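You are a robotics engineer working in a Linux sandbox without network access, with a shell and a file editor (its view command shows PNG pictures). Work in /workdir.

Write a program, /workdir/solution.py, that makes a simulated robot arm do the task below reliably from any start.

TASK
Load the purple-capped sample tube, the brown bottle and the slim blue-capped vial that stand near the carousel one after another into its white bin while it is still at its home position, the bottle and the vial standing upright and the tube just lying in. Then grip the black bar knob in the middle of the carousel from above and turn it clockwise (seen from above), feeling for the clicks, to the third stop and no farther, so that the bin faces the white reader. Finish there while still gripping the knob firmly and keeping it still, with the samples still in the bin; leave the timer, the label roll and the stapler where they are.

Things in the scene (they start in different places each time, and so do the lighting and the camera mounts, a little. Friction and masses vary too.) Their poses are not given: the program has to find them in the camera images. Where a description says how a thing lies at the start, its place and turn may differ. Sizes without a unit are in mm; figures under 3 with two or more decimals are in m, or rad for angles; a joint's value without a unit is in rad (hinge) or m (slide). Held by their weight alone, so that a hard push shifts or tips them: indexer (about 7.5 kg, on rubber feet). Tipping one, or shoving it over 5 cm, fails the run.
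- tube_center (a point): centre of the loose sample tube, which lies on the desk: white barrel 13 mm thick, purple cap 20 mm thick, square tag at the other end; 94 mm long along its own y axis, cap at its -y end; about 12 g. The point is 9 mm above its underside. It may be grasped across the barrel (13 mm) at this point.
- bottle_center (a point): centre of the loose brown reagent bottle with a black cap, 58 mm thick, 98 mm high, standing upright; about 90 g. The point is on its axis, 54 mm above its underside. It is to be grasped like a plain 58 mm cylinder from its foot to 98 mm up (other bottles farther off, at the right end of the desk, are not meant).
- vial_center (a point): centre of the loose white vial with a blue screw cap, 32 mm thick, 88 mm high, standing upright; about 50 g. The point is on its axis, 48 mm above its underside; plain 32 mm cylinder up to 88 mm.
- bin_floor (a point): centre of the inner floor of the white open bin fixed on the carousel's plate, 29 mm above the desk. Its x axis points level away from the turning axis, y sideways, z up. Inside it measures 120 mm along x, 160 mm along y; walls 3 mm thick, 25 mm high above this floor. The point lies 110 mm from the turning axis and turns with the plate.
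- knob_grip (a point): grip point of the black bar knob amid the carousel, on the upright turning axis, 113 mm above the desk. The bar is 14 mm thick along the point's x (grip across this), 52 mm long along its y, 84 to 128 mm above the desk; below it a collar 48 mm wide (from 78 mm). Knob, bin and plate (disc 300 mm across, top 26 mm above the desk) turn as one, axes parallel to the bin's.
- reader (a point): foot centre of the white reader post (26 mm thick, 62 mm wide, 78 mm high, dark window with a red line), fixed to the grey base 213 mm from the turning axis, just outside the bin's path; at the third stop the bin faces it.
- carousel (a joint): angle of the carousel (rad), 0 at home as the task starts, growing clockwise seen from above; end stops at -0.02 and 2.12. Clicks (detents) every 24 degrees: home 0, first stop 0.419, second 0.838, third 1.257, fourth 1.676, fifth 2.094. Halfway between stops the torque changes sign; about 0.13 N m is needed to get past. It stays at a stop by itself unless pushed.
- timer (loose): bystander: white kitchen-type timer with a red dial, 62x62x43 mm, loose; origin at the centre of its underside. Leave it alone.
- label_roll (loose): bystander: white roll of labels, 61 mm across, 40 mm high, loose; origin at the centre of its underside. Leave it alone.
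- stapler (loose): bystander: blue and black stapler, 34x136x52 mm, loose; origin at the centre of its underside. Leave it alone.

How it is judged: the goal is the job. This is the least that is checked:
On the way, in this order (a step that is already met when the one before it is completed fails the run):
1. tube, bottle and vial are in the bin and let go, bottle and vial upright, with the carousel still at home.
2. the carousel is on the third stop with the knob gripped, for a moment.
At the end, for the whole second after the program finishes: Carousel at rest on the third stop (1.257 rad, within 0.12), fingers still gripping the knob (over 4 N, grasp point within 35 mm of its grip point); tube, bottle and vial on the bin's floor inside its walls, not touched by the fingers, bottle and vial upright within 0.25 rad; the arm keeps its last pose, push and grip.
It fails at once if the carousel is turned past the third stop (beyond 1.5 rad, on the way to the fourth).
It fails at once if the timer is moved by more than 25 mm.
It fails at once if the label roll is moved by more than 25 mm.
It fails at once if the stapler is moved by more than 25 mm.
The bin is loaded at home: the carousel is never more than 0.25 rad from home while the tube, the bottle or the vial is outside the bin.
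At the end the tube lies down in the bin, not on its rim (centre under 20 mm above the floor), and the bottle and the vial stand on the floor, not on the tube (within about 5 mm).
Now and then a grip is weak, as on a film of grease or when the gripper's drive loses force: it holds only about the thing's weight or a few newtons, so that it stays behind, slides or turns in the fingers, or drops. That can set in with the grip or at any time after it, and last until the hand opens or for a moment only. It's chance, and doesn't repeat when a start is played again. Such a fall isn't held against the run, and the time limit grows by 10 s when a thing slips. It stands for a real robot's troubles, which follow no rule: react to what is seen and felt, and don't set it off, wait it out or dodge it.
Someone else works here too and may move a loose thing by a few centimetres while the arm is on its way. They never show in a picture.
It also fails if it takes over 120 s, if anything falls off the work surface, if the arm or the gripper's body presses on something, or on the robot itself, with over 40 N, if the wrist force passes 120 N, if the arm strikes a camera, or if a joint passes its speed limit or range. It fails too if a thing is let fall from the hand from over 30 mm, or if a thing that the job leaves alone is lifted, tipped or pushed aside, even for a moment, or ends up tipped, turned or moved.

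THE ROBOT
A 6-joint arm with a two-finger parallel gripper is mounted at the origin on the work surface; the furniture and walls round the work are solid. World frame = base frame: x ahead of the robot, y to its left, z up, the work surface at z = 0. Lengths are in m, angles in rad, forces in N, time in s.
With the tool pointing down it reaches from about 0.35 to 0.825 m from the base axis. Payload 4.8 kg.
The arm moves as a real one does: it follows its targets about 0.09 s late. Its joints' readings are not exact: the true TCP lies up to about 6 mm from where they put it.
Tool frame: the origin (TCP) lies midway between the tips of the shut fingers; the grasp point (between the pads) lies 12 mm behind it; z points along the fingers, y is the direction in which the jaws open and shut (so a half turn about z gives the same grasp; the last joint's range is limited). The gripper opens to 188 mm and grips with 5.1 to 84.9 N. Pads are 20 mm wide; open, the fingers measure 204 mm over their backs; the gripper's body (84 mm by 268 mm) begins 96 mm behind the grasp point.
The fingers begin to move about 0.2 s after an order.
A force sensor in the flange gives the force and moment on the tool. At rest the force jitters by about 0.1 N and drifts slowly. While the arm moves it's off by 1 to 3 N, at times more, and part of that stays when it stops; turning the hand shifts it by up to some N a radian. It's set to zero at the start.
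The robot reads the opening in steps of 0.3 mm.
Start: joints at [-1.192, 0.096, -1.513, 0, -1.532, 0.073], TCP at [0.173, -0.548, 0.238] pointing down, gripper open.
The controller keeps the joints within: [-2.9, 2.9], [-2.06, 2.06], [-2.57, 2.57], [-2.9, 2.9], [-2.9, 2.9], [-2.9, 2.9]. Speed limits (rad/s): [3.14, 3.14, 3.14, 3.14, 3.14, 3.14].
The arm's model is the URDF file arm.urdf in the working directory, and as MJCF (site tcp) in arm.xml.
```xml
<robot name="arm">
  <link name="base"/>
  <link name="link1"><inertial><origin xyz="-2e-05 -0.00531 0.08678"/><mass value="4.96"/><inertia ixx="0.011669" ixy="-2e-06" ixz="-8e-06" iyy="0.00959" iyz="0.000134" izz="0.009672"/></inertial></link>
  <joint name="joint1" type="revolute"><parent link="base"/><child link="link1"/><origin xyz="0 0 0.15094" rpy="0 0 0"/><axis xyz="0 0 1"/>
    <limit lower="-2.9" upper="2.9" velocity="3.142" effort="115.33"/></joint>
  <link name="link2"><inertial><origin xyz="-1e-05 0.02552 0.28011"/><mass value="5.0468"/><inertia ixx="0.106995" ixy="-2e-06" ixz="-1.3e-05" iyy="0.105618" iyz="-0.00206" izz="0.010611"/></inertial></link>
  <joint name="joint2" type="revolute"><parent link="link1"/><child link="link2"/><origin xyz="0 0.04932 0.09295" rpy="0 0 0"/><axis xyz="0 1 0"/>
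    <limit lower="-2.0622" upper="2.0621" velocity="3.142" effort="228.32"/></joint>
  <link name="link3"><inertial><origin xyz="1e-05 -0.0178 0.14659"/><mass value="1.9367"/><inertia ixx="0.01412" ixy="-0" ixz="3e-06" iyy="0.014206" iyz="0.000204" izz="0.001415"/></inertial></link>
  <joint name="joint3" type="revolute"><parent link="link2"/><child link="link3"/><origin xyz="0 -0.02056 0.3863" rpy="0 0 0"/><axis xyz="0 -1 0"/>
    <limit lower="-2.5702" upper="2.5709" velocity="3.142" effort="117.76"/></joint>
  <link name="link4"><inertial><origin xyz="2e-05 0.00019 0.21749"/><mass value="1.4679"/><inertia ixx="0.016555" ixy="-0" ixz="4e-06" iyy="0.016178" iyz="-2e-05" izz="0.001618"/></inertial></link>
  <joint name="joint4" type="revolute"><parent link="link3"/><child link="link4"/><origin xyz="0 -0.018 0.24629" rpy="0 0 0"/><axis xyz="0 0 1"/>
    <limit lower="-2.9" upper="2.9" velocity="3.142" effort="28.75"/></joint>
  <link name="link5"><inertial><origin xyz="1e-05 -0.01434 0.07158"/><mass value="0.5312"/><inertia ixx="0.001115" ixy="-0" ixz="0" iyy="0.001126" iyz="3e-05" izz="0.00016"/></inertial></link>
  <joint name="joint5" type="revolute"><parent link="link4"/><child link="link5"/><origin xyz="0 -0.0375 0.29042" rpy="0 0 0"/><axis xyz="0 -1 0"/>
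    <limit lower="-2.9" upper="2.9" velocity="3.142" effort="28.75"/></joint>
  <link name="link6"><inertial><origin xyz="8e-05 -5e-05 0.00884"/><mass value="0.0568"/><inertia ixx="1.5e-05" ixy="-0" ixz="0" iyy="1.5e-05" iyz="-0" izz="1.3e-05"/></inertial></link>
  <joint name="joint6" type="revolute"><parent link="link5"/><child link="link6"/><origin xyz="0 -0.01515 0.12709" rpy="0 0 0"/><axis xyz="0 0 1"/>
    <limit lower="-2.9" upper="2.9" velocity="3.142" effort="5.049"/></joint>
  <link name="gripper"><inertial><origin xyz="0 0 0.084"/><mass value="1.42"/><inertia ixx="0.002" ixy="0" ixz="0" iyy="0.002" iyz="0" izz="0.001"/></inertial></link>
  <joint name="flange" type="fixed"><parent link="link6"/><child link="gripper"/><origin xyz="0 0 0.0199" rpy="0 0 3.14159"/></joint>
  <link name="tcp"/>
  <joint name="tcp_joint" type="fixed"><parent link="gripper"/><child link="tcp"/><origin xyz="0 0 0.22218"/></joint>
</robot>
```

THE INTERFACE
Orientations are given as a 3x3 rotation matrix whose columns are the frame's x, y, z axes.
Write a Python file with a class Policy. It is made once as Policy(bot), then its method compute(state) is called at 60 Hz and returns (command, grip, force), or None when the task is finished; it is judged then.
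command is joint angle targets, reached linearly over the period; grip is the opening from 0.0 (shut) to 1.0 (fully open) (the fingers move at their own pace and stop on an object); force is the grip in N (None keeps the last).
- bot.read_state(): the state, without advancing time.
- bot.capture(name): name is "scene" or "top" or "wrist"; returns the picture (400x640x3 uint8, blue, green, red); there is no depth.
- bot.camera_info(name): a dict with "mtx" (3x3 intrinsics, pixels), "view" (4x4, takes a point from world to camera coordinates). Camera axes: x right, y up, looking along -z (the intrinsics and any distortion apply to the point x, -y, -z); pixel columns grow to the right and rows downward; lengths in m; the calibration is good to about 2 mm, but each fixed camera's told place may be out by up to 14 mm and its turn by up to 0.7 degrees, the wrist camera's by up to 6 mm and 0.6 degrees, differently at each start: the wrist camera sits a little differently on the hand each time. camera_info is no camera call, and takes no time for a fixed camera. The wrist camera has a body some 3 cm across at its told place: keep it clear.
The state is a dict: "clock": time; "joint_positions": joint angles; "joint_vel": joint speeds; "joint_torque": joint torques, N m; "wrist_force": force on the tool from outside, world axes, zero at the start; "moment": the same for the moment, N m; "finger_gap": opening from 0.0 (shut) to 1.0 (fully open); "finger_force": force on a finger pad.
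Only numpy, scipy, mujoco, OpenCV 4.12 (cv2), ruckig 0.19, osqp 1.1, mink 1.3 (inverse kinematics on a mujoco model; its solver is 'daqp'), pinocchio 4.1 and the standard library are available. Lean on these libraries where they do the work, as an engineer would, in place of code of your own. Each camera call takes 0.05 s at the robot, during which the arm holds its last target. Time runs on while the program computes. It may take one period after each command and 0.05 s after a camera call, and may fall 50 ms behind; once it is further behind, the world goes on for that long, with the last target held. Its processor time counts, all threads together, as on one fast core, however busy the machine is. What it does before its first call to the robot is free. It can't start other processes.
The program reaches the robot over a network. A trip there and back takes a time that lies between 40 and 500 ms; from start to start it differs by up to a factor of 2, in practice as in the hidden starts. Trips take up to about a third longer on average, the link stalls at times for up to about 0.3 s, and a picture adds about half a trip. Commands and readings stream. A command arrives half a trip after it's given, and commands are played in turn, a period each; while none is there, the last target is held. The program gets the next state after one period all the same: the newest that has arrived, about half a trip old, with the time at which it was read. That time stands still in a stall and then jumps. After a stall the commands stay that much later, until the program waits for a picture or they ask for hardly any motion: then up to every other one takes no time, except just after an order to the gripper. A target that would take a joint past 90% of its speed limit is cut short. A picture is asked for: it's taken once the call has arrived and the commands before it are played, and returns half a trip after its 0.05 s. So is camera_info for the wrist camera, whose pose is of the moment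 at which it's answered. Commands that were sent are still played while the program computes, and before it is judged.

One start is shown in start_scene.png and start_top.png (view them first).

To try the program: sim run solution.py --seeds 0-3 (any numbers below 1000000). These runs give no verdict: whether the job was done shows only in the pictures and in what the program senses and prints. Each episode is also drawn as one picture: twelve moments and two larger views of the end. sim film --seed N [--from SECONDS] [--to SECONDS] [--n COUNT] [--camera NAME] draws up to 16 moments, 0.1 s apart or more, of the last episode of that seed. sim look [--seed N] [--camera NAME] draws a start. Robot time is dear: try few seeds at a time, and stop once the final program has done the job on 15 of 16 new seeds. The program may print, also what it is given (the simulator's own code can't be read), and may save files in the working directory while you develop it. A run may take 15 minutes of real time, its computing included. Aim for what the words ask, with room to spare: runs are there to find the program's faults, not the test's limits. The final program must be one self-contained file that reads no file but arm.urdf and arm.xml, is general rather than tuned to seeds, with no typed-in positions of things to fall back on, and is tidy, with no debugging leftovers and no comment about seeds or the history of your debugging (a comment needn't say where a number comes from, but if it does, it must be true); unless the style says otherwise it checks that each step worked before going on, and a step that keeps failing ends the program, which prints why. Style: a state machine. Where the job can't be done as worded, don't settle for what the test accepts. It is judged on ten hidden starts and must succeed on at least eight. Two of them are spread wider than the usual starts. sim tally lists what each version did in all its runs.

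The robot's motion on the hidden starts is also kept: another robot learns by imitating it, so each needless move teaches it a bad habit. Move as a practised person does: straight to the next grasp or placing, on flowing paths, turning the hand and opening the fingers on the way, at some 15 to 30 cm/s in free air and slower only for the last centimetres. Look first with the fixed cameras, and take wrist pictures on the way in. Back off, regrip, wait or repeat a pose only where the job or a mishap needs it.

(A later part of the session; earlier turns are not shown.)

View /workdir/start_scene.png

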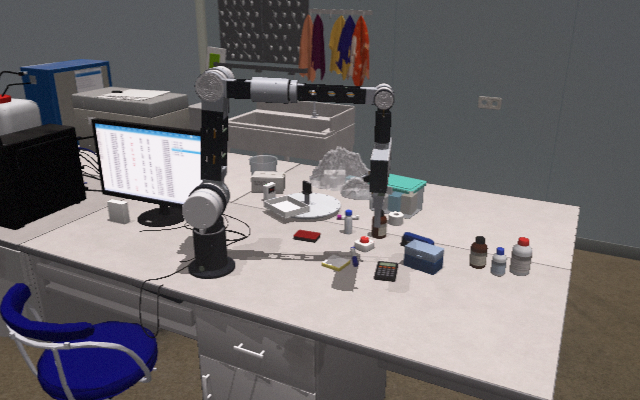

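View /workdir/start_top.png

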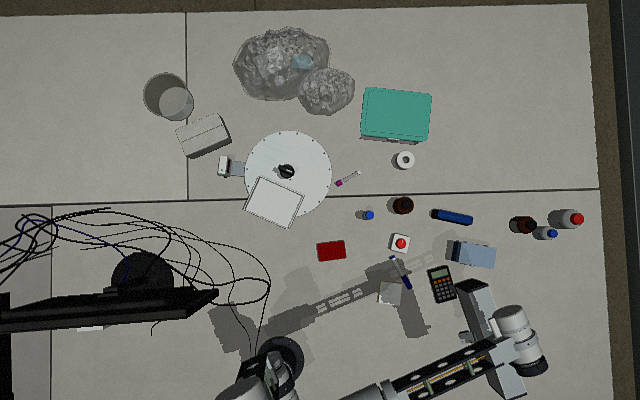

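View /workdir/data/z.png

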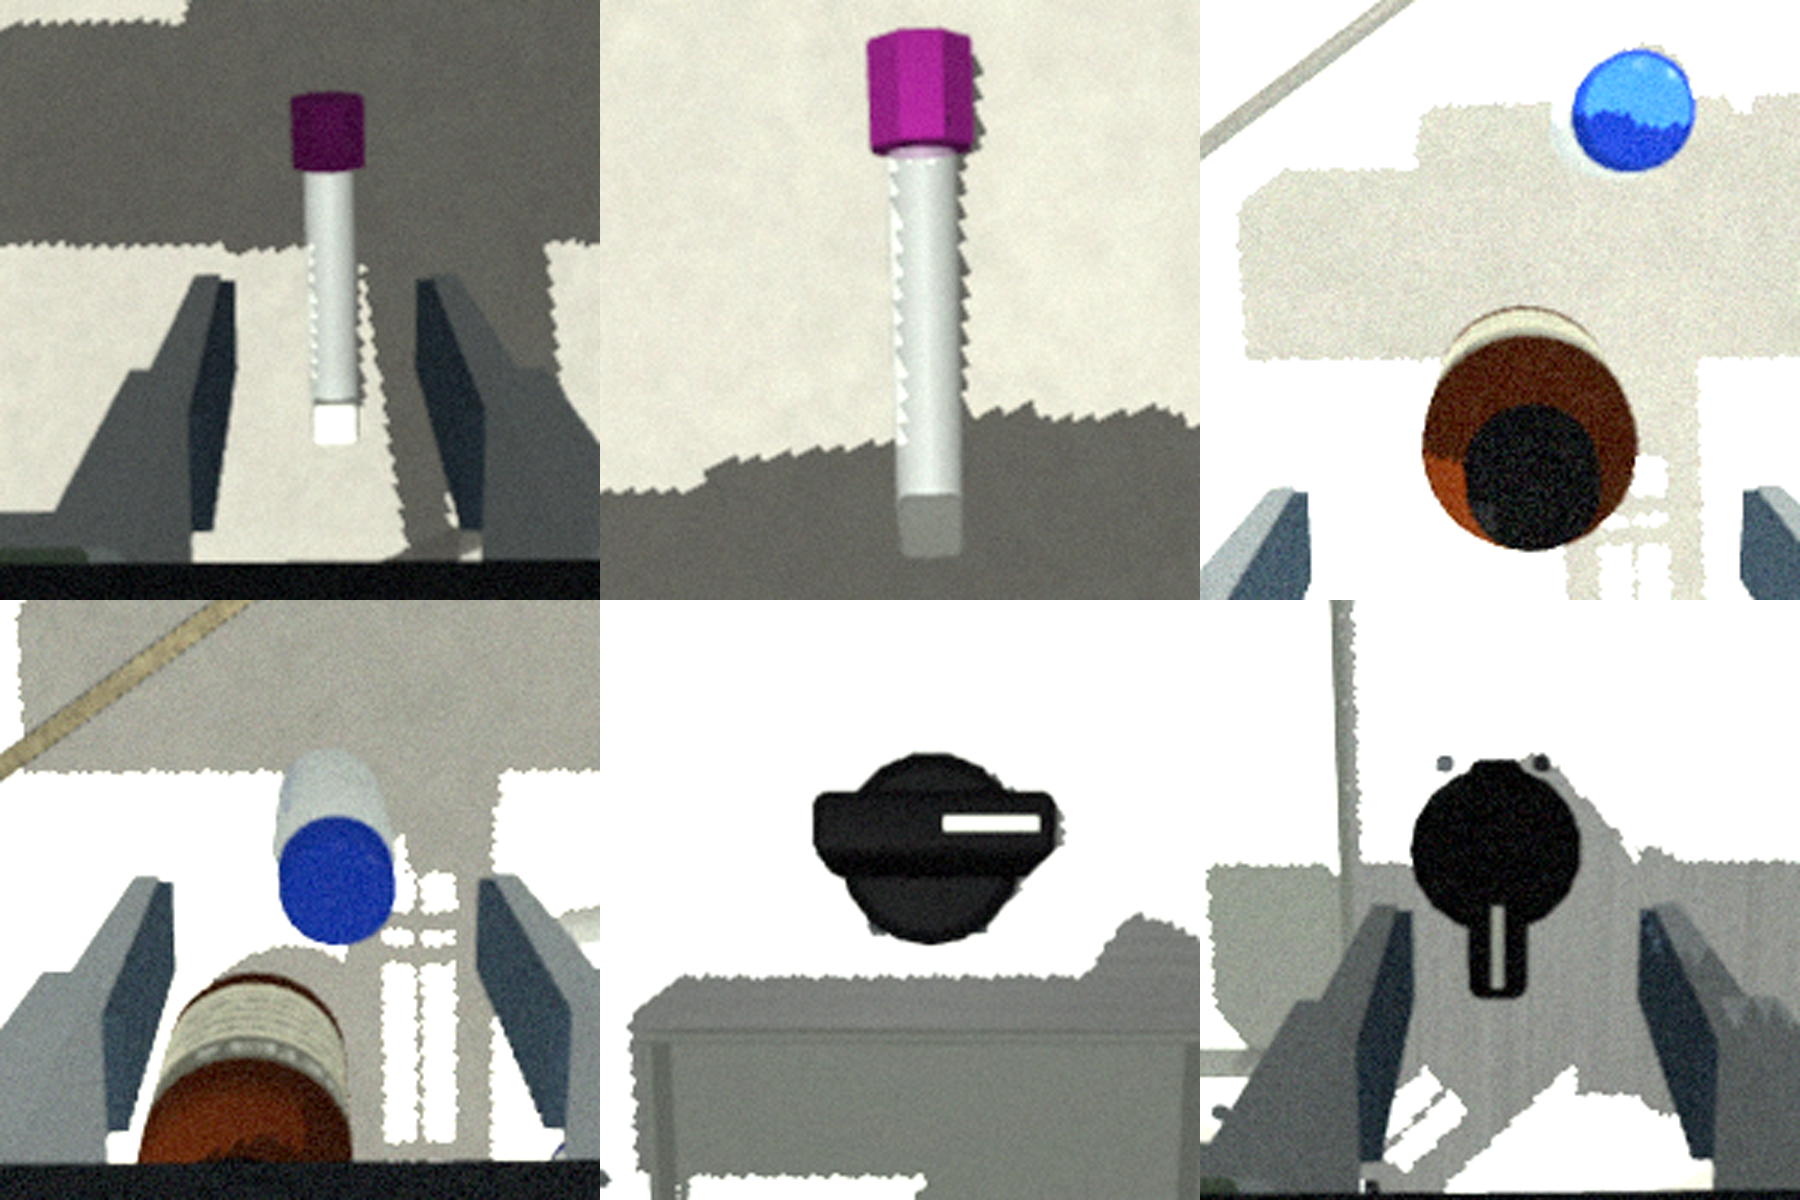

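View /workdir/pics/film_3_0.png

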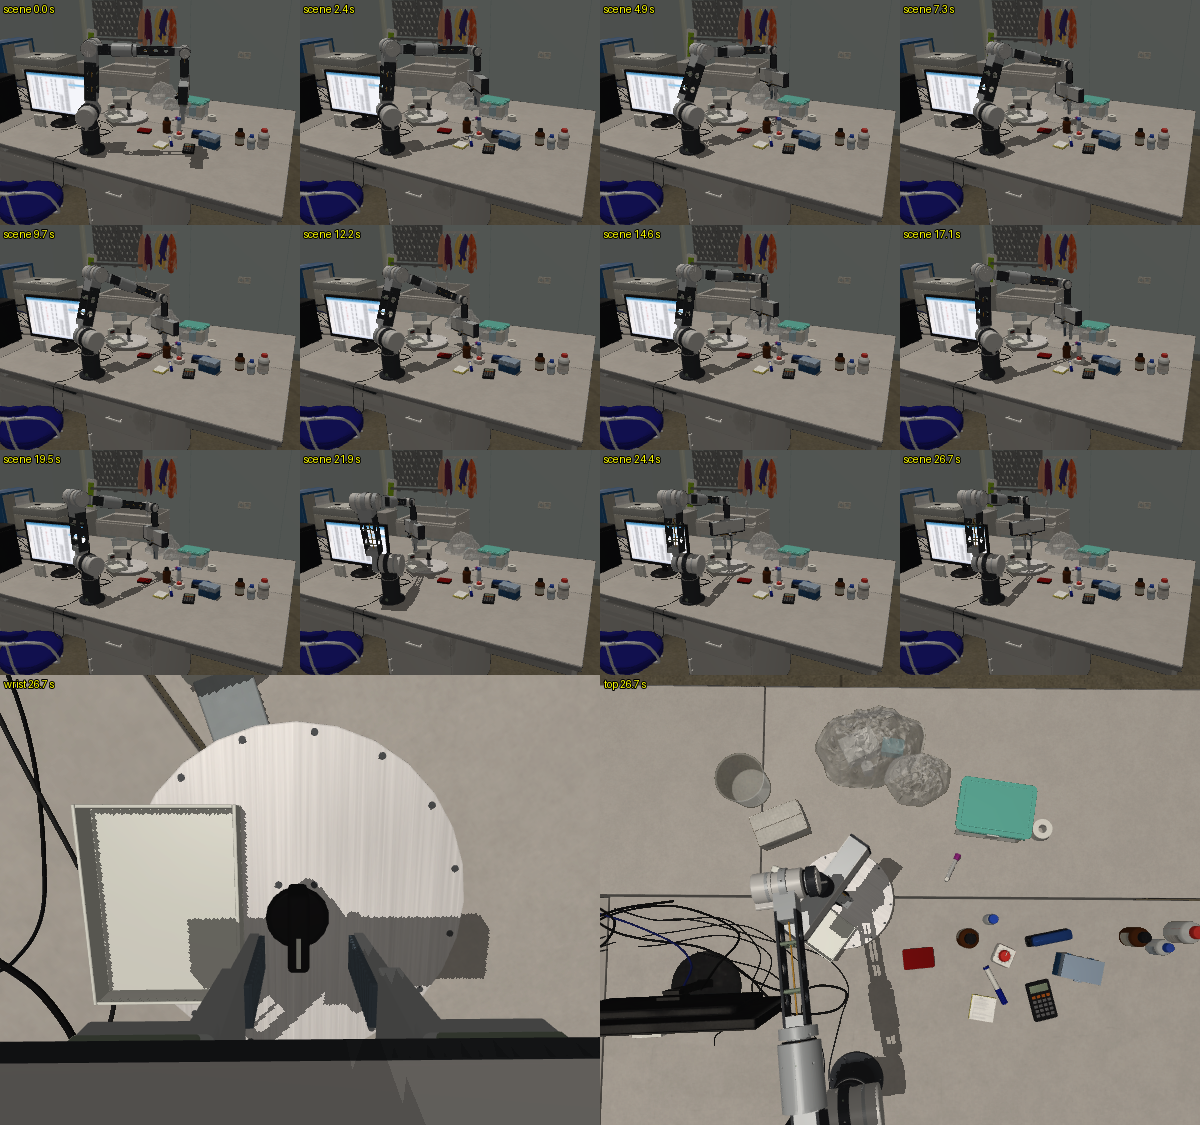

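```bash
cd /workdir; cat > dev/hand.py <<'E'
import pickle,numpy as np,cv2,glob
from scipy.spatial.transform import Rotation as Rot
from scipy.optimize import least_squares
from scipy.ndimage import map_coordinates
import mujoco
np.set_printoptions(precision=2,suppress=True,linewidth=200)
p=pickle.load(open(sorted(glob.glob('data/probe*'))[1],'rb'))
m=mujoco.MjModel.from_xml_path('arm.xml'); d=mujoco.MjData(m)
d.qpos[:]=p['st']['joint_positions']; mujoco.mj_kinematics(m,d)
T=np.eye(4);T[:3,:3]=d.site_xmat[0].reshape(3,3);T[:3,3]=d.site_xpos[0]
M=np.linalg.inv(T)@np.linalg.inv(p['wrist_info']['view'])@np.diag([1,-1,-1,1]);K=p['wrist_info']['mtx']
def proj(P,e):
    R=M[:3,:3]@Rot.from_rotvec(np.radians(e[3:])).as_matrix();c=(P-(M[:3,3]*1e3+e[:3]))@R
    return c[:,:2]/c[:,2:]*K[0,0]+K[:2,2]
def back(u,v,x=None,y=None,z=None):
    dd=M[:3,:3]@np.array([(u-K[0,2])/K[0,0],(v-K[1,2])/K[0,0],1]);o=M[:3,3]*1e3
    i,val=[(i,a) for i,a in enumerate((x,y,z)) if a is not None][0]
    return o+dd*(val-o[i])/dd[i]
if __name__=='__main__':
    L=lambda x,y:(x/7-.5,215+y/7-.5);Rr=lambda x,y:(450+x/7-.5,215+(y-910)/7-.5)
    for n,a,b in [('tip+',L(1133,80),Rr(260,993)),('tip-',L(1158,290),Rr(240,1200)),('padend-',L(690,660),Rr(725,1570)),('padend+',L(630,372),Rr(792,1290))]:
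        print(n,back(*a,y=-94),back(*b,y=94))
    for n,a,b in [('backtip',L(1045,62),Rr(352,975)),('step',L(603,268),Rr(812,1182)),('step out',L(470,268),Rr(940,1182))]:
        print(n,back(*a,y=-102),back(*b,y=102))
    print(back(*L(470,268),z=-55),back(*L(0,490),x=14))
    # gap 36 picture
    G=lambda x,y:(220+x/3-.5,140+y/3-.5)
    for n,l,r,l2,r2 in [('step out',G(130,371),G(542,369),L(470,268),Rr(940,1182)),('tip',G(235,282),G(416,280),L(1133,80),Rr(260,993)),('backtip',G(196,275),G(453,274),L(1045,62),Rr(352,975))]:
        dep=K[0,0]*152/((r2[0]-l2[0])-(r[0]-l[0]));print(n,dep,(r[0]-l[0])/K[0,0]*dep/2-18, M[:3,3]*1e3+M[:3,:3]@np.array([0,(l2[1]-K[1,2])/K[0,0],1])*dep)
    D=pickle.load(open('data/ex0.pkl','rb'))
    P={p['name']:p['im'] for p in D['pics'] if p['cam']=='wrist'}
    cv2.imwrite('data/z.png',np.vstack([cv2.resize(cv2.convertScaleAbs(P[n][215:345,100:540],alpha=2.5),None,fx=4,fy=4,interpolation=cv2.INTER_CUBIC) for n in ('desk','tube_hi','bottle')]))
E
python3 dev/hand.py
```

View /workdir/data/z.png

```text
tip+ [ 10.8  -94.    -8.76] [ 9.11 94.   -4.03]
tip- [ -7.61 -94.    -8.14] [-9.12 94.   -4.32]
padend- [ -6.06 -94.   -70.94] [ -7.39  94.   -68.63]
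padend+ [ 12.53 -94.   -72.3 ] [ 11.25  94.   -70.52]
backtip [  11.76 -102.     -6.82] [ 10.4  102.    -3.11]
step [  14.77 -102.    -61.87] [ 13.69 102.   -59.77]
step out [  18.76 -102.    -72.36] [ 17.51 102.   -69.77]
[  12.16 -115.26  -55.  ] [  14.   -113.25  -90.22]
step out 141.60399440298553 9.48044132397191 [ 17.51  -2.26 -69.11]
tip 202.98947867688935 -0.6937455068296288 [10.5  -2.26 -7.79]
backtip 202.6980364964488 6.53768844221106 [12.02 -2.26 -7.75]
```

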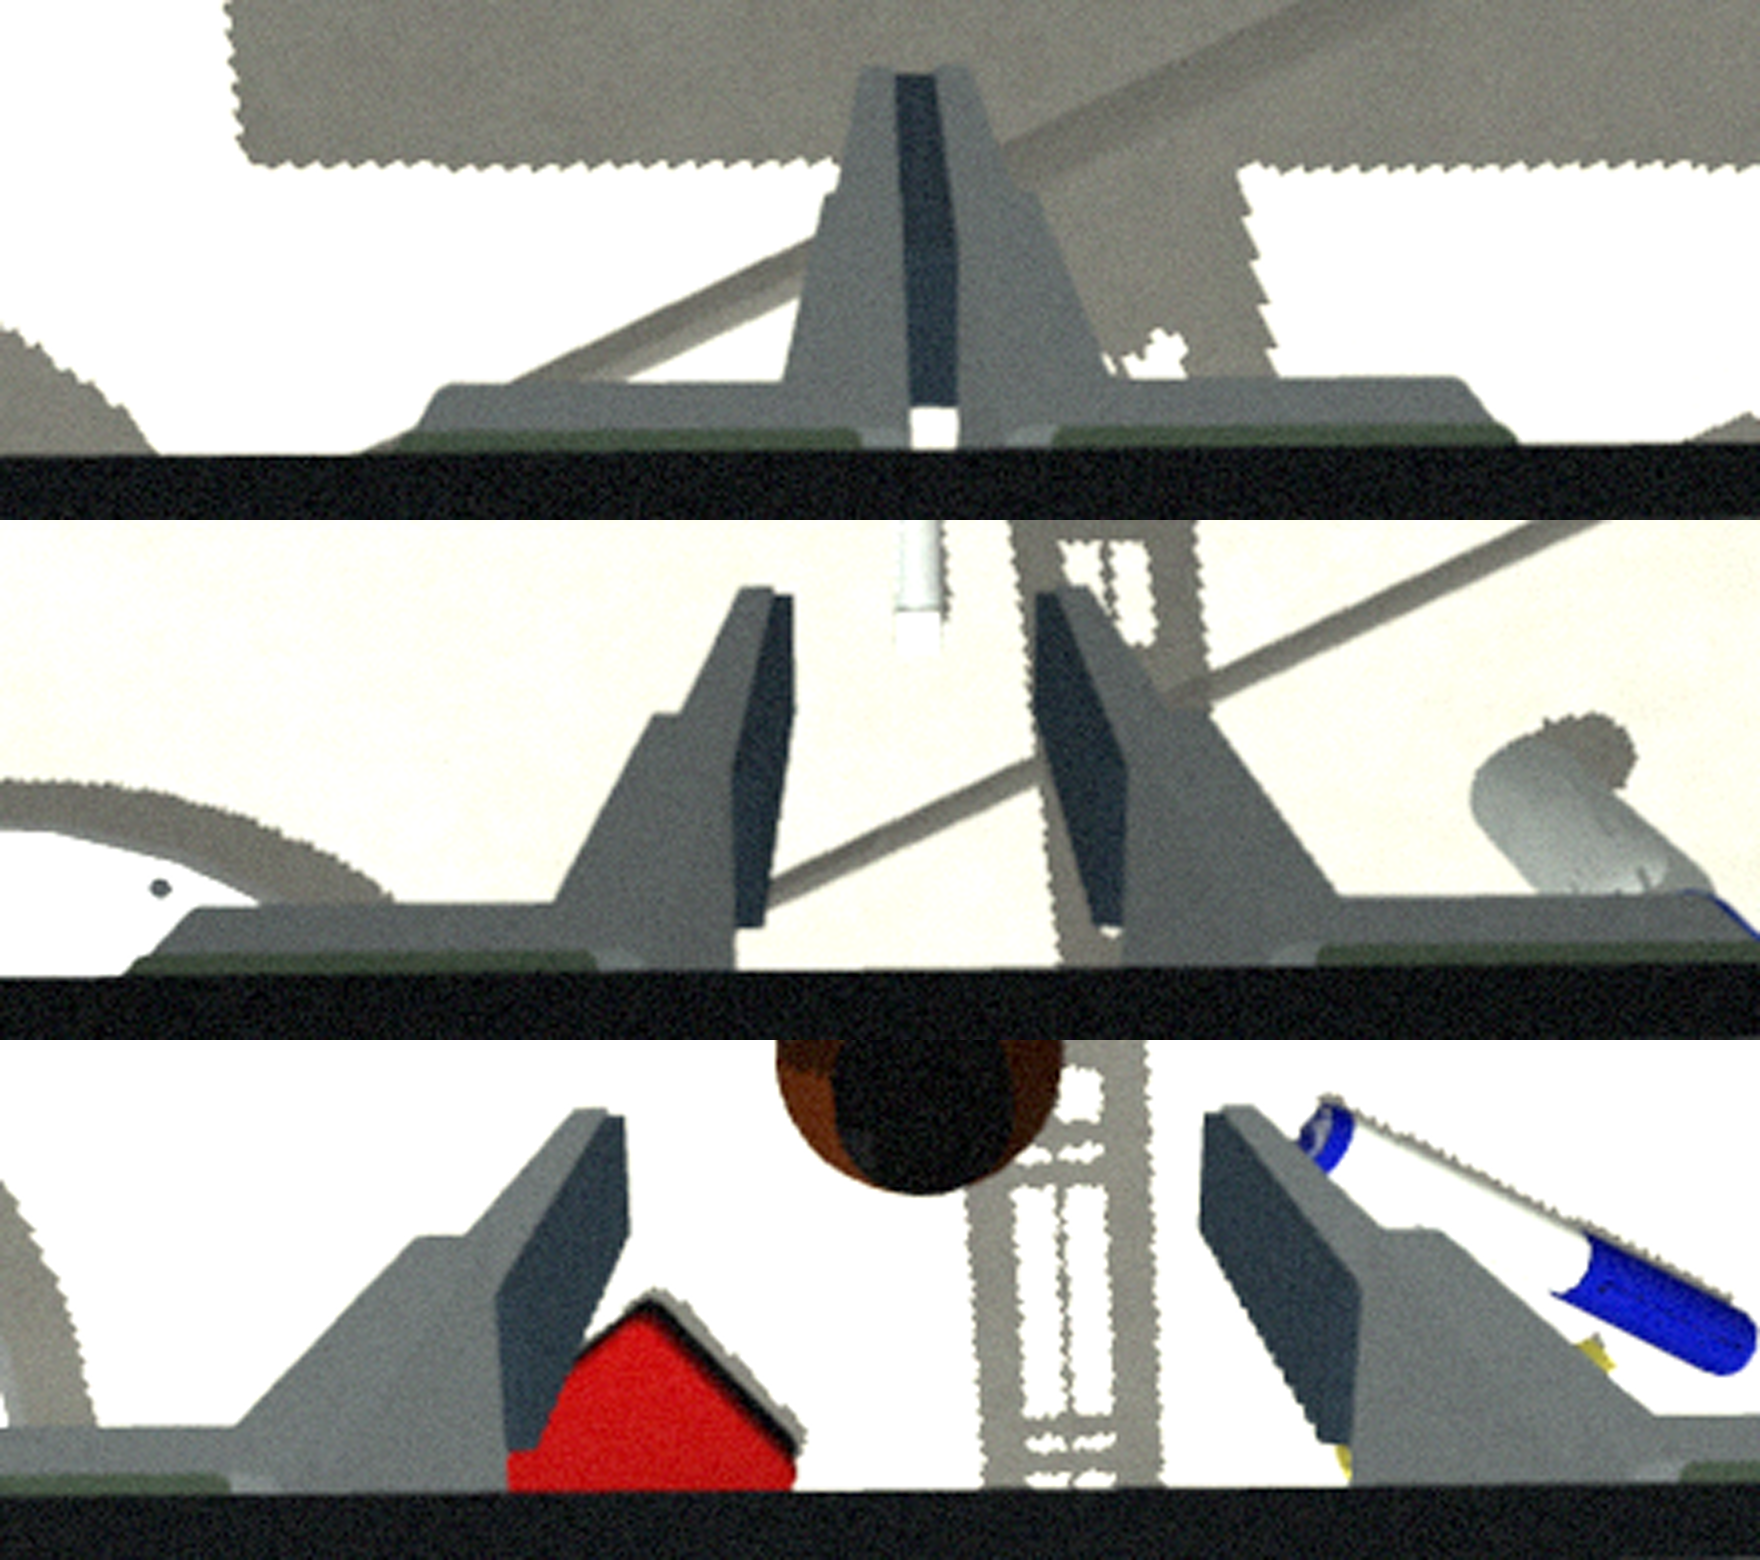

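```bash
cd /workdir; cat > dev/hand2.py <<'E'
import sys; sys.path.insert(0,'dev')
from hand import *
D=pickle.load(open('data/ex0.pkl','rb'))
views=[(i,cv2.imread(f'data/wrist_{i}.png'),94.05) for i in range(20)]
views+=[(0,p['im'],p['st']['finger_gap']*94) for p in D['pics'] if p['cam']=='wrist' and p['name'] in('tube_hi','bottle','vial','knob','start')]
# geometry: ztip, etip, xpad, eback, xback, zstep, xstep, estep, xbody, zbody, ebase2
G0=np.array([-3,0,9,7.5,10.5,-66,16,10,30,-140,10.])
def model(G,g):
    zt,et,xp,eb,xb,zs,xs,es,xd,zd,e2=G;P=[];Q=[]
    def seg(a,b,n,s):
        a=np.array(a,float)*[1,s,1];b=np.array(b,float)*[1,s,1]
        t=np.linspace(0,1,n)[:,None];P.append(a+(b-a)*t);Q.append(np.tile((b-a)/np.linalg.norm(b-a)*s,(n,1)))
    for s in(1,-1):
        seg((-7,g+et,zt),(7,g+et,zt),10,s)
        seg((-xp,g+et,-55),(-xp,g+et,-8),14,s)
        seg((xb,g+eb,-8),(xb,g+eb,-48),12,s)
        seg((xb,g+3.5,zt),(xb,g+6,zt),3,s)
        seg((xs,g+es-5,zs),(xs,g+es-1.5,zs),4,s)
        seg((xs,g+es,zs-3),(xs,g+e2,zs-22),10,s)
    seg((xd,-10,zd),(xd,10,zd),14,1) if g<60 else seg((xd,-35,zd),(xd,35,zd),14,1)
    return np.vstack(P),np.vstack(Q)
G=G0.copy();E=np.zeros((20,6))
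for R in (12,8,5,3,2,2):
    obs=[]
    for i,im,g in views:
        f=cv2.GaussianBlur(im.astype(np.float32).mean(2),(0,0),.7)
        P,Q=model(G,g);u=proj(P,E[i]);t=proj(P+Q*.1,E[i])-u;t/=np.linalg.norm(t,axis=1)[:,None];n=np.c_[t[:,1],-t[:,0]]
        ts=np.arange(-R-1,R+1.01,.25);S=u[:,None]+n[:,None]*ts[None,:,None]
        v=map_coordinates(f,[S[...,1],S[...,0]],order=1,mode='nearest');dd=(v[:,8:]-v[:,:-8]);rel=dd/(v[:,8:]+v[:,:-8]+10)
        k=dd.argmax(1);w=np.clip(rel[np.arange(len(k)),k]/.15,0,1)*(k>0)*(k<dd.shape[1]-1)
        obs.append((u+n*ts[4:-4][k][:,None],n,w))
    def res(x):
        G=x[:11];E=x[11:].reshape(20,6);r=[]
        for (i,im,g),(u,n,w) in zip(views,obs): r.append(w*((proj(model(G,g)[0],E[i])-u)*n).sum(1)/.4)
        return np.concatenate(r+[(E/[3,3,3,.3,.3,.3]).ravel()*.7,(G-G0)/10])
    x=least_squares(res,np.r_[G,E.ravel()],loss='soft_l1',max_nfev=12).x;G=x[:11];E=x[11:].reshape(20,6)
    print(R,G,np.median(np.abs(res(x)))*.4,np.mean([o[2].mean() for o in obs]))
print(E,E.mean(0),E.std(0))
o=[]
for k in (1,12,23):
    i,im,g=views[k];z=cv2.resize(cv2.convertScaleAbs(im,alpha=2),None,fx=3,fy=3,interpolation=cv2.INTER_CUBIC)
    for a in proj(model(G,g)[0],E[i]): cv2.circle(z,tuple(((a+.5)*3-.5).round().astype(int)),1,(0,0,255),-1)
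    o.append(z[620:1020])
cv2.imwrite('data/z.png',np.vstack(o))
E
time python3 dev/hand2.py
```

View /workdir/data/z.png

```text
12 [  -3.38   -0.21    9.87    7.52   10.    -66.22   15.41    9.8    30.89 -139.46   10.21] 0.6237884614579361 0.93097526
8 [  -3.08   -0.16    9.62    8.31    9.94  -64.85   15.26   10.54   30.9  -138.87   11.26] 0.2829520405000426 0.9430414
5 [  -2.96   -0.11    9.31    8.34   10.31  -64.51   15.46   10.68   29.6  -136.1    11.4 ] 0.22454434935937134 0.9408604
3 [  -3.     -0.12    9.28    8.27   10.34  -64.45   15.42   10.75   24.3  -127.18   11.49] 0.22425143623972355 0.93581194
2 [  -3.12   -0.12    9.29    8.15   10.38  -64.5    15.38   10.8    24.25 -127.26   11.51] 0.23159211041395056 0.9343161
2 [  -3.05   -0.13    9.3     8.12   10.36  -64.44   15.37   10.78   24.07 -126.91   11.5 ] 0.239759688902155 0.93333685
[[ 2.14 -2.66  0.15  0.58  0.39  0.3 ]
 [ 1.03  2.82 -0.61  0.66  0.35  0.13]
 [ 3.48 -0.47 -2.42  0.47 -0.2  -0.3 ]
 [-1.57 -0.55  1.07  0.67  0.2   0.12]
 [-2.83 -0.01 -6.15  0.69  0.06  0.36]
 [-5.48 -1.26 -3.55  0.57 -0.05 -0.23]
 [-0.85 -2.48  2.73  0.65  0.23  0.18]
 [-1.51  1.4  -0.31  0.84  0.02  0.25]
 [ 0.52  2.37 -0.44  0.54 -0.24 -0.37]
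 [-0.27 -2.32  0.56  0.22 -0.05 -0.  ]
 [ 2.33  2.89 -4.55  0.49  0.32  0.19]
 [ 3.22 -1.09 -3.74  0.66 -0.34 -0.18]
 [-2.92 -0.22  2.44  0.62  0.28 -0.05]
 [ 0.06 -2.19  1.64  0.18 -0.3  -0.12]
 [ 1.89 -2.98 -0.38  0.39  0.47 -0.02]
 [-2.24  6.06  1.3   0.86 -0.13 -0.02]
 [ 2.11  1.07  1.38  0.61 -0.08 -0.14]
 [-4.21  0.57  2.7   0.49 -0.01 -0.42]
 [ 2.67 -1.22  2.59  0.5   0.08 -0.26]
 [ 1.44  2.89 -1.09  0.1   0.05 -0.38]] [-0.05  0.13 -0.33  0.54  0.05 -0.05] [2.51 2.31 2.51 0.19 0.23 0.23]

real	1m8.465s
user	1m23.227s
sys	0m0.191s
```

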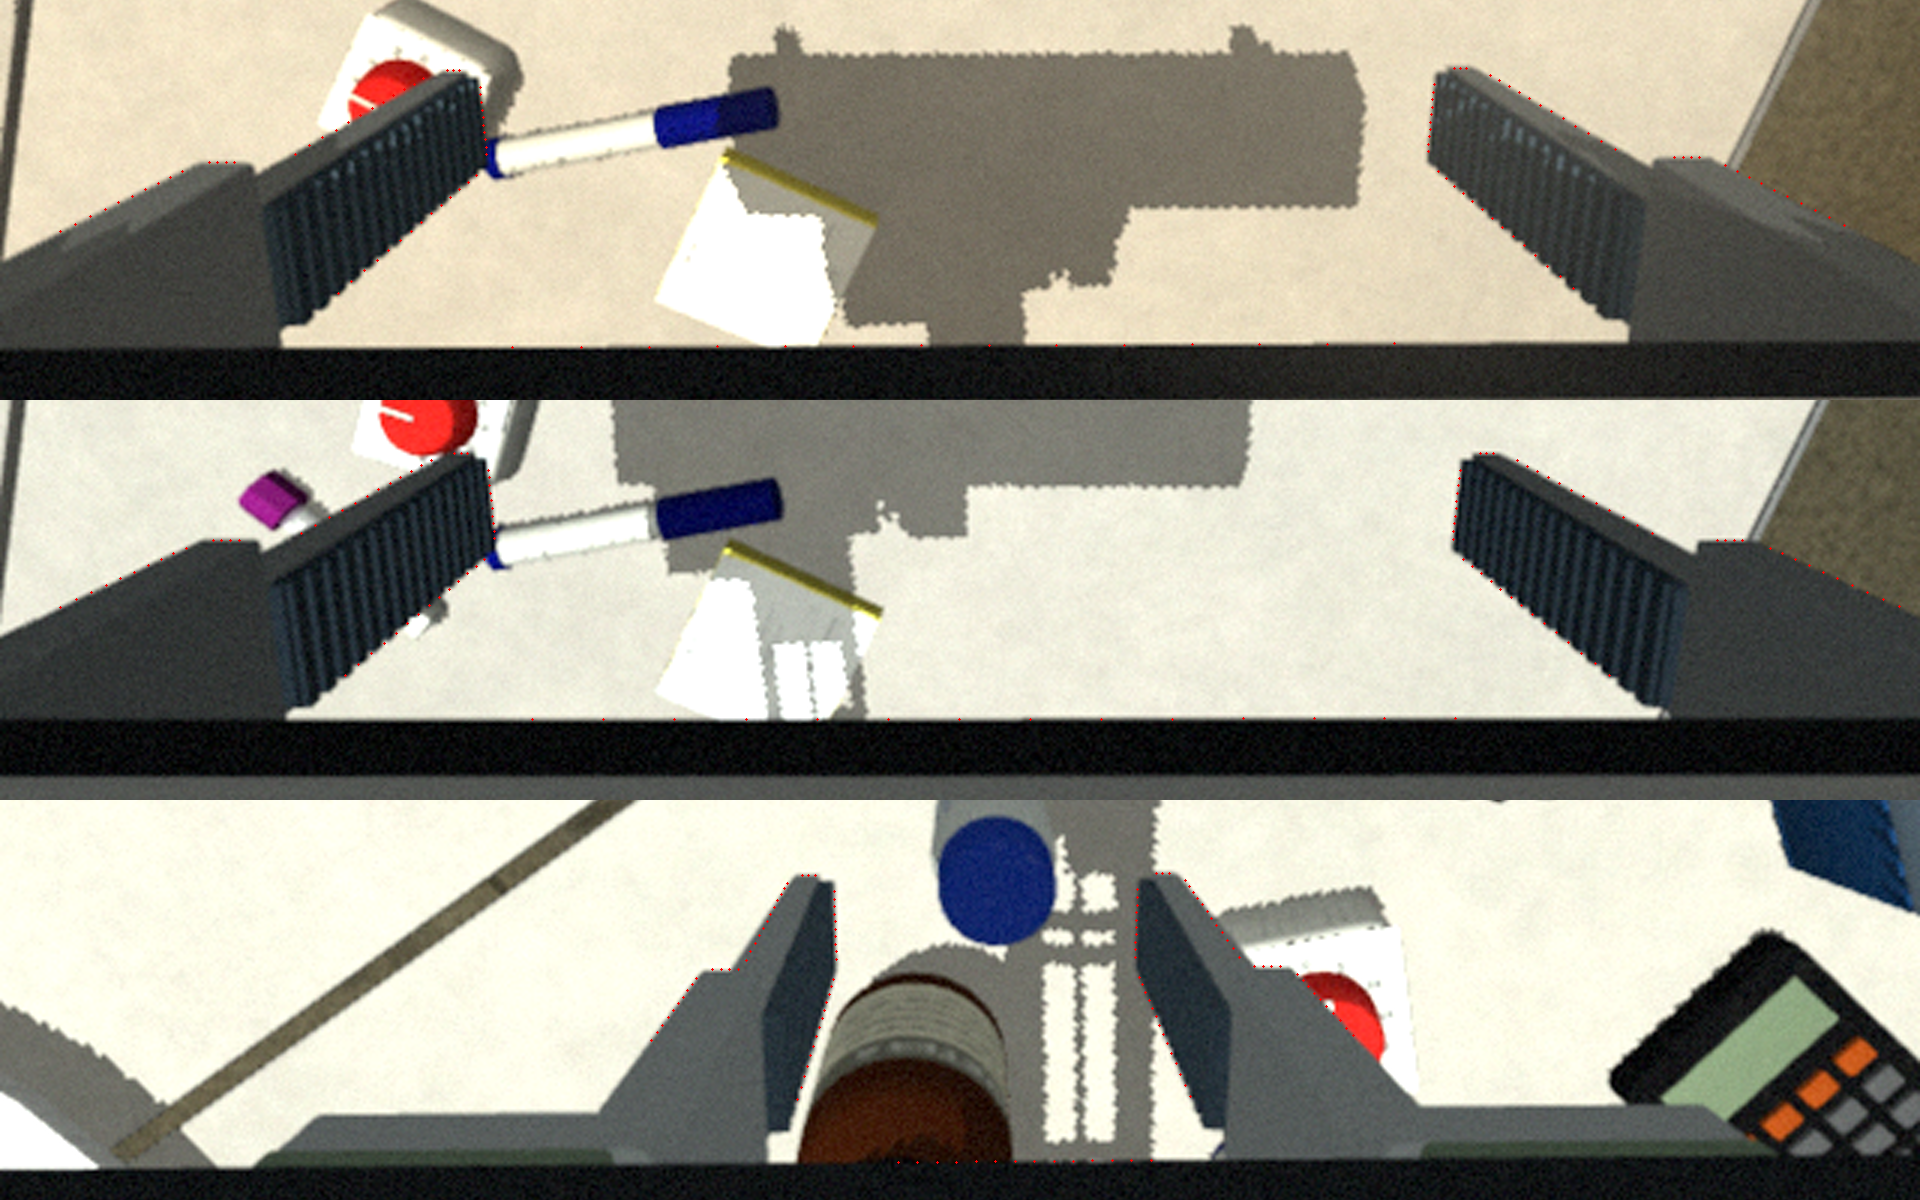

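```bash
cd /workdir; cat > dev/rect.py <<'E'
import sys; sys.path.insert(0,'dev')
from hand import *
D=pickle.load(open('data/ex0.pkl','rb'))
e=np.array([2.14,-2.66,.15,.58,.39,.3])
Mc=M.copy();Mc[:3,3]+=e[:3]/1e3;Mc[:3,:3]=M[:3,:3]@Rot.from_rotvec(np.radians(e[3:])).as_matrix()
P={p['name']:p for p in D['pics'] if p['cam']=='wrist'}
def cam(n):
    d.qpos[:]=P[n]['st']['joint_positions']; mujoco.mj_kinematics(m,d)
    T=np.eye(4);T[:3,:3]=d.site_xmat[0].reshape(3,3);T[:3,3]=d.site_xpos[0];return T@Mc
def lift(n,uv,z):
    C=cam(n);dd=np.c_[(np.atleast_2d(uv)-K[:2,2])/K[0,0],np.ones(len(np.atleast_2d(uv)))]@C[:3,:3].T
    return (C[:3,3]+dd*((z-C[2,3])/dd[:,2:]))*1e3
for n in('bin','knob'):
    g=P[n]['im'].astype(np.float32).mean(2);g=cv2.GaussianBlur(g,(0,0),.8)
    cl=cv2.morphologyEx(g,cv2.MORPH_CLOSE,np.ones((13,13)));bh=(cl-g)/cl
    k,l,s,c=cv2.connectedComponentsWithStats((bh>.25).astype(np.uint8))
    c=c[(s[:,4]>20)&(s[:,4]<70)&(abs(s[:,2]-s[:,3])<3)&(s[:,2]<11)]
    for z in(.02,.026):
        W=lift(n,c,z)[:,:2];W=W[abs(np.linalg.norm(W-[550,43],axis=1)-142)<14]
        r=least_squares(lambda x:np.linalg.norm(W-x[:2],axis=1)-x[2],[550,43,140])
        print(n,z,r.x,r.fun,np.degrees(np.arctan2(*(W-r.x[:2]).T[::-1]))%24)
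print('bin corners',lift('knob',[[118,114],[262,114],[137,292]],.048))
def rect(n,c,z,yaw,h=60,s=5,gain=2.5):
    a=np.arange(-h,h,1/s)/1e3;X,Y=np.meshgrid(a,-a);W=np.stack([c[0]+X*np.cos(yaw)-Y*np.sin(yaw),c[1]+X*np.sin(yaw)+Y*np.cos(yaw),X*0+z],-1)
    C=cam(n);q=(W-C[:3,3])@C[:3,:3];uv=(q[...,:2]/q[...,2:]*K[0,0]+K[:2,2]).astype(np.float32)
    o=cv2.convertScaleAbs(cv2.remap(P[n]['im'],uv[...,0],uv[...,1],cv2.INTER_CUBIC),alpha=gain)
    o[::10*s,::10*s]=(0,255,0);o[1::10*s,::10*s]=(0,255,0);o[::10*s,1::10*s]=(0,255,0);return o
ims=[rect(n,(.655,-.289),.003,-.46,gain=1.7) for n in('tube_hi','tube_lo','desk')]+[rect('bottle',(.434,-.329),.092,-.6,gain=5),rect('vial',(.49,-.397),.082,-.6),rect('knob',(.55,.043),.122,.96,gain=3)]
cv2.imwrite('data/z.png',np.vstack([np.hstack(ims[:3]),np.hstack(ims[3:])]))
cv2.imwrite('data/z2.png',np.hstack([rect(n,(.55,.043),.02,2.53,h=240,s=2,gain=1.6) for n in('bin','knob')]))
E
python3 dev/rect.py
```

View /workdir/data/z.png

View /workdir/data/z2.png

```text
bin 0.02 [544.37  41.24 144.29] [-0.12  0.06  0.12  0.    0.   -0.05 -0.01  0.  ] [0.97 1.07 0.86 0.91 0.71 0.92 0.62 0.65]
bin 0.026 [544.    41.71 141.77] [-0.12  0.05  0.11  0.    0.   -0.04 -0.01  0.  ] [0.97 1.07 0.86 0.91 0.71 0.92 0.62 0.65]
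knob 0.02 [543.8   45.27 143.25] [ 0.08  0.01 -0.01 -0.04 -0.04 -0.06  0.06] [0.81 0.8  0.78 0.99 0.87 0.9  0.99]
knob 0.026 [544.55  46.26 140.74] [ 0.08  0.01 -0.01 -0.04 -0.04 -0.06  0.06] [0.81 0.8  0.78 0.99 0.87 0.9  0.99]
bin corners [[450.99 210.17  48.  ]
 [552.   138.78  48.  ]
 [354.15  75.95  48.  ]]
```

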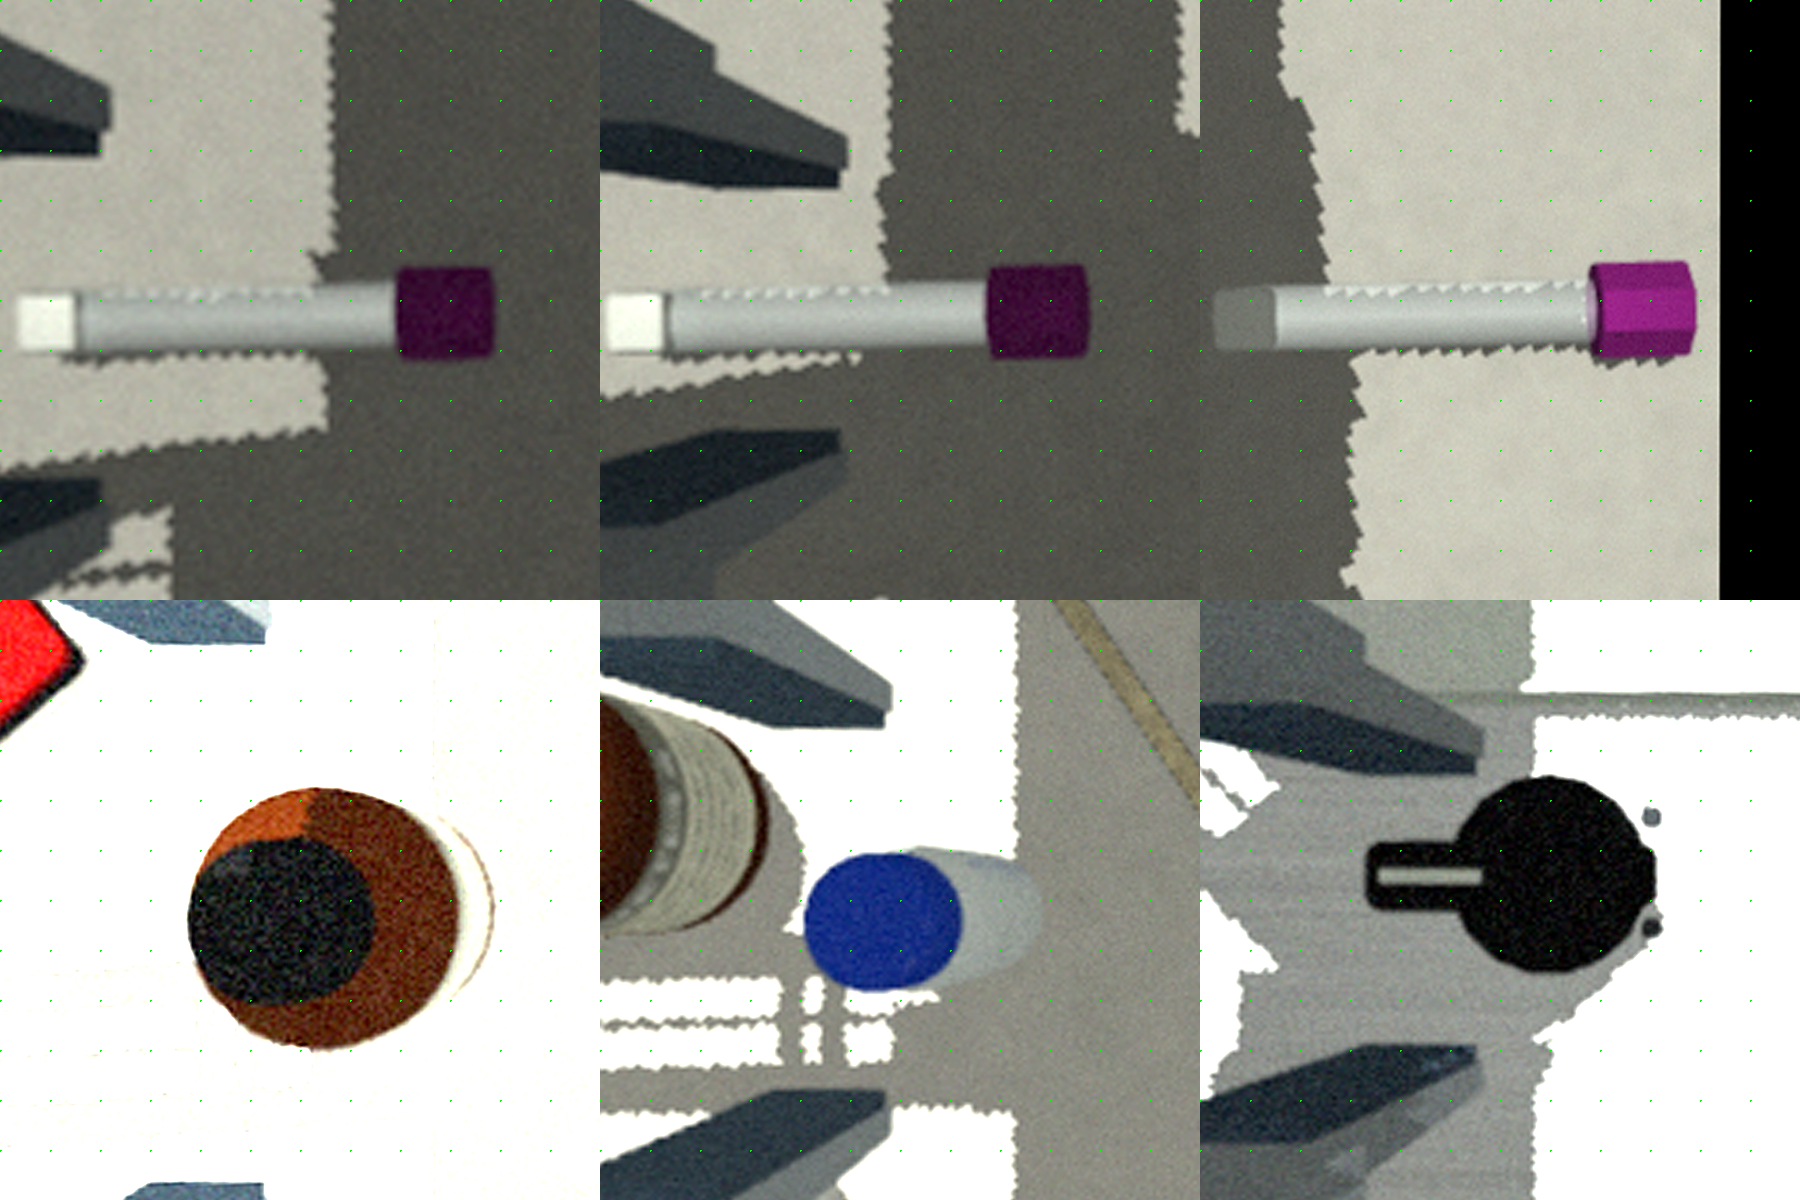

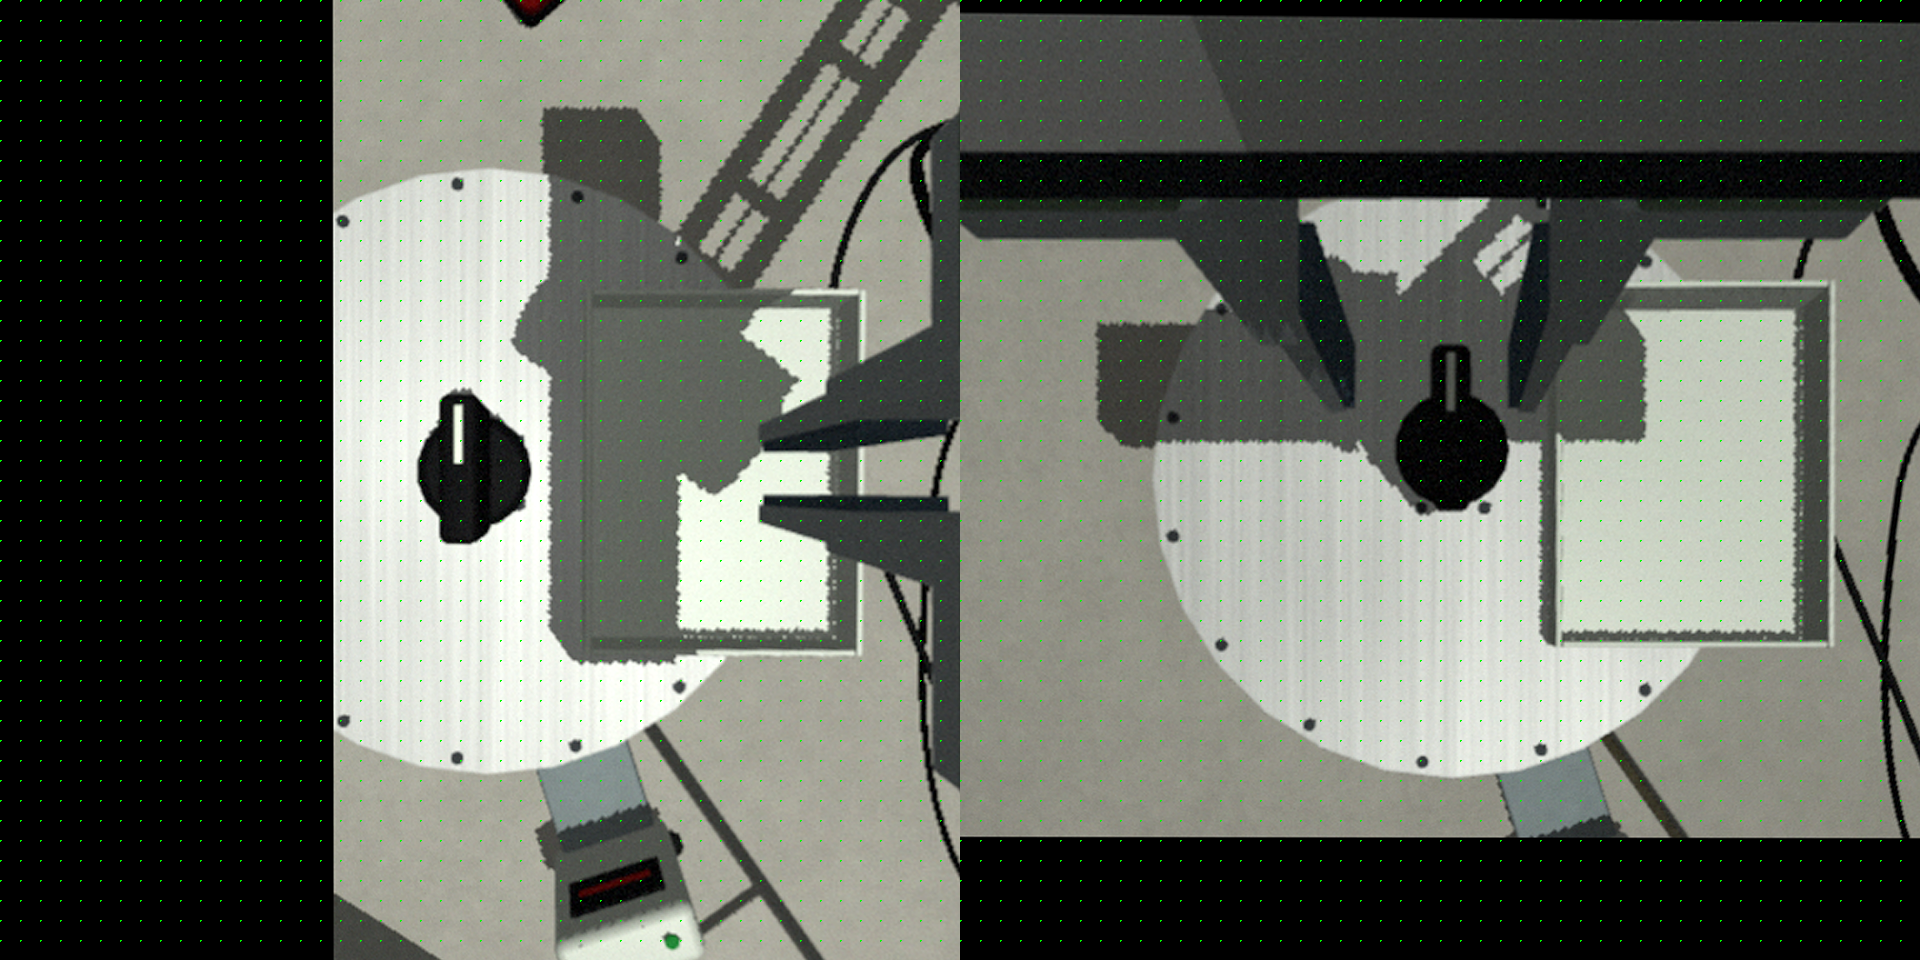

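```bash
cd /workdir; python3 - <<'E'
s=open('dev/hand2.py').read()
s=s.replace("G0=np.array([-3,0,9,7.5,10.5,-66,16,10,30,-140,10.])","G0=np.array([-3,0,9.2,8.1,10.3,-64.5,15.4,10.8,24,-127,11.5,9.2,10.3,8.1,15.4,15.4,-105])")
s=s.replace("xd,zd,e2=G","xd,zd,e2,xp2,xb2,eb2,xs2,xc,zc=G").replace("seg((-xp,g+et,-55)","seg((-xp2,g+et,-55)").replace("(xb,g+eb,-48)","(xb2,g+eb2,-48)").replace("(xs,g+e2,zs-22),10,s)","(xs2,g+e2,zs-22),10,s)\n        if g<60: seg((xc,g+20,zc),(xc,g+38,zc),6,s)")
s=s.replace(":11]",":17]").replace("[11:]","[17:]").replace("(G-G0)/10]","(G-G0)/5,*[E.mean(0)/[1,1,1,.1,.1,.1]]*30]")
s=s.replace("for R in (12,8,5,3,2,2)","for R in (12,8,4,2)").replace("max_nfev=12","max_nfev=15,x_scale='jac'")
open('dev/hand2.py','w').write(s)
E
time OMP_NUM_THREADS=1 python3 dev/hand2.py
```

```text
12 [  -3.57   -0.21    9.72    7.32    9.78  -65.35   15.2    10.35   24.02 -126.96   11.44    9.69   10.3     8.19   15.39   16.37 -103.34] 0.4609682254144925 0.91567975
8 [  -3.5    -0.2    10.02    7.26    9.47  -64.7    14.88   10.81   24.08 -127.11   11.95   10.05    8.88   10.13   14.75   15.8  -104.39] 0.18824109090560026 0.94809115
4 [  -3.5    -0.17   10.82    7.35    8.64  -64.77   14.17   10.74   24.05 -128.11   11.59   10.85    8.04   10.28   14.26   15.41 -104.93] 0.15789856163258478 0.94615346
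2 [  -3.5    -0.14   10.82    7.33    8.62  -64.81   14.17   10.73   23.56 -127.3    11.6    10.89    8.08   10.22   14.27   15.45 -104.97] 0.1943247183969715 0.93707967
[[ 2.22 -2.68  0.41  0.03  0.4   0.3 ]
 [ 1.14  3.32 -0.4   0.11  0.23  0.15]
 [ 3.52 -0.43 -2.1  -0.05 -0.21 -0.29]
 [-1.47 -0.39  1.32  0.1   0.17  0.13]
 [-2.67  0.29 -5.85  0.12 -0.02  0.36]
 [-5.31 -1.55 -3.3  -0.01  0.02 -0.24]
 [-0.85 -1.75  2.99  0.13  0.06  0.22]
 [-1.46  1.81 -0.04  0.31 -0.07  0.27]
 [ 0.52  2.57 -0.12  0.03 -0.27 -0.34]
 [-0.2  -2.25  0.89 -0.33 -0.07  0.01]
 [ 2.35  3.33 -4.2  -0.02  0.23  0.22]
 [ 3.3  -0.68 -3.4   0.12 -0.44 -0.15]
 [-2.89 -0.22  2.72  0.07  0.29 -0.04]
 [ 0.1  -2.11  1.91 -0.36 -0.32 -0.1 ]
 [ 1.98 -2.5  -0.06 -0.17  0.36  0.01]
 [-2.28  5.88  1.64  0.34 -0.07 -0.01]
 [ 2.11  1.05  1.69  0.09 -0.07 -0.14]
 [-4.19  0.97  2.98 -0.05 -0.1  -0.39]
 [ 2.72 -1.08  2.84 -0.05  0.04 -0.26]
 [ 1.52  2.67 -0.79 -0.44  0.1  -0.39]] [ 0.01  0.31 -0.04 -0.    0.01 -0.03] [2.5  2.28 2.5  0.2  0.22 0.23]

real	1m0.156s
user	0m59.792s
sys	0m0.212s
```

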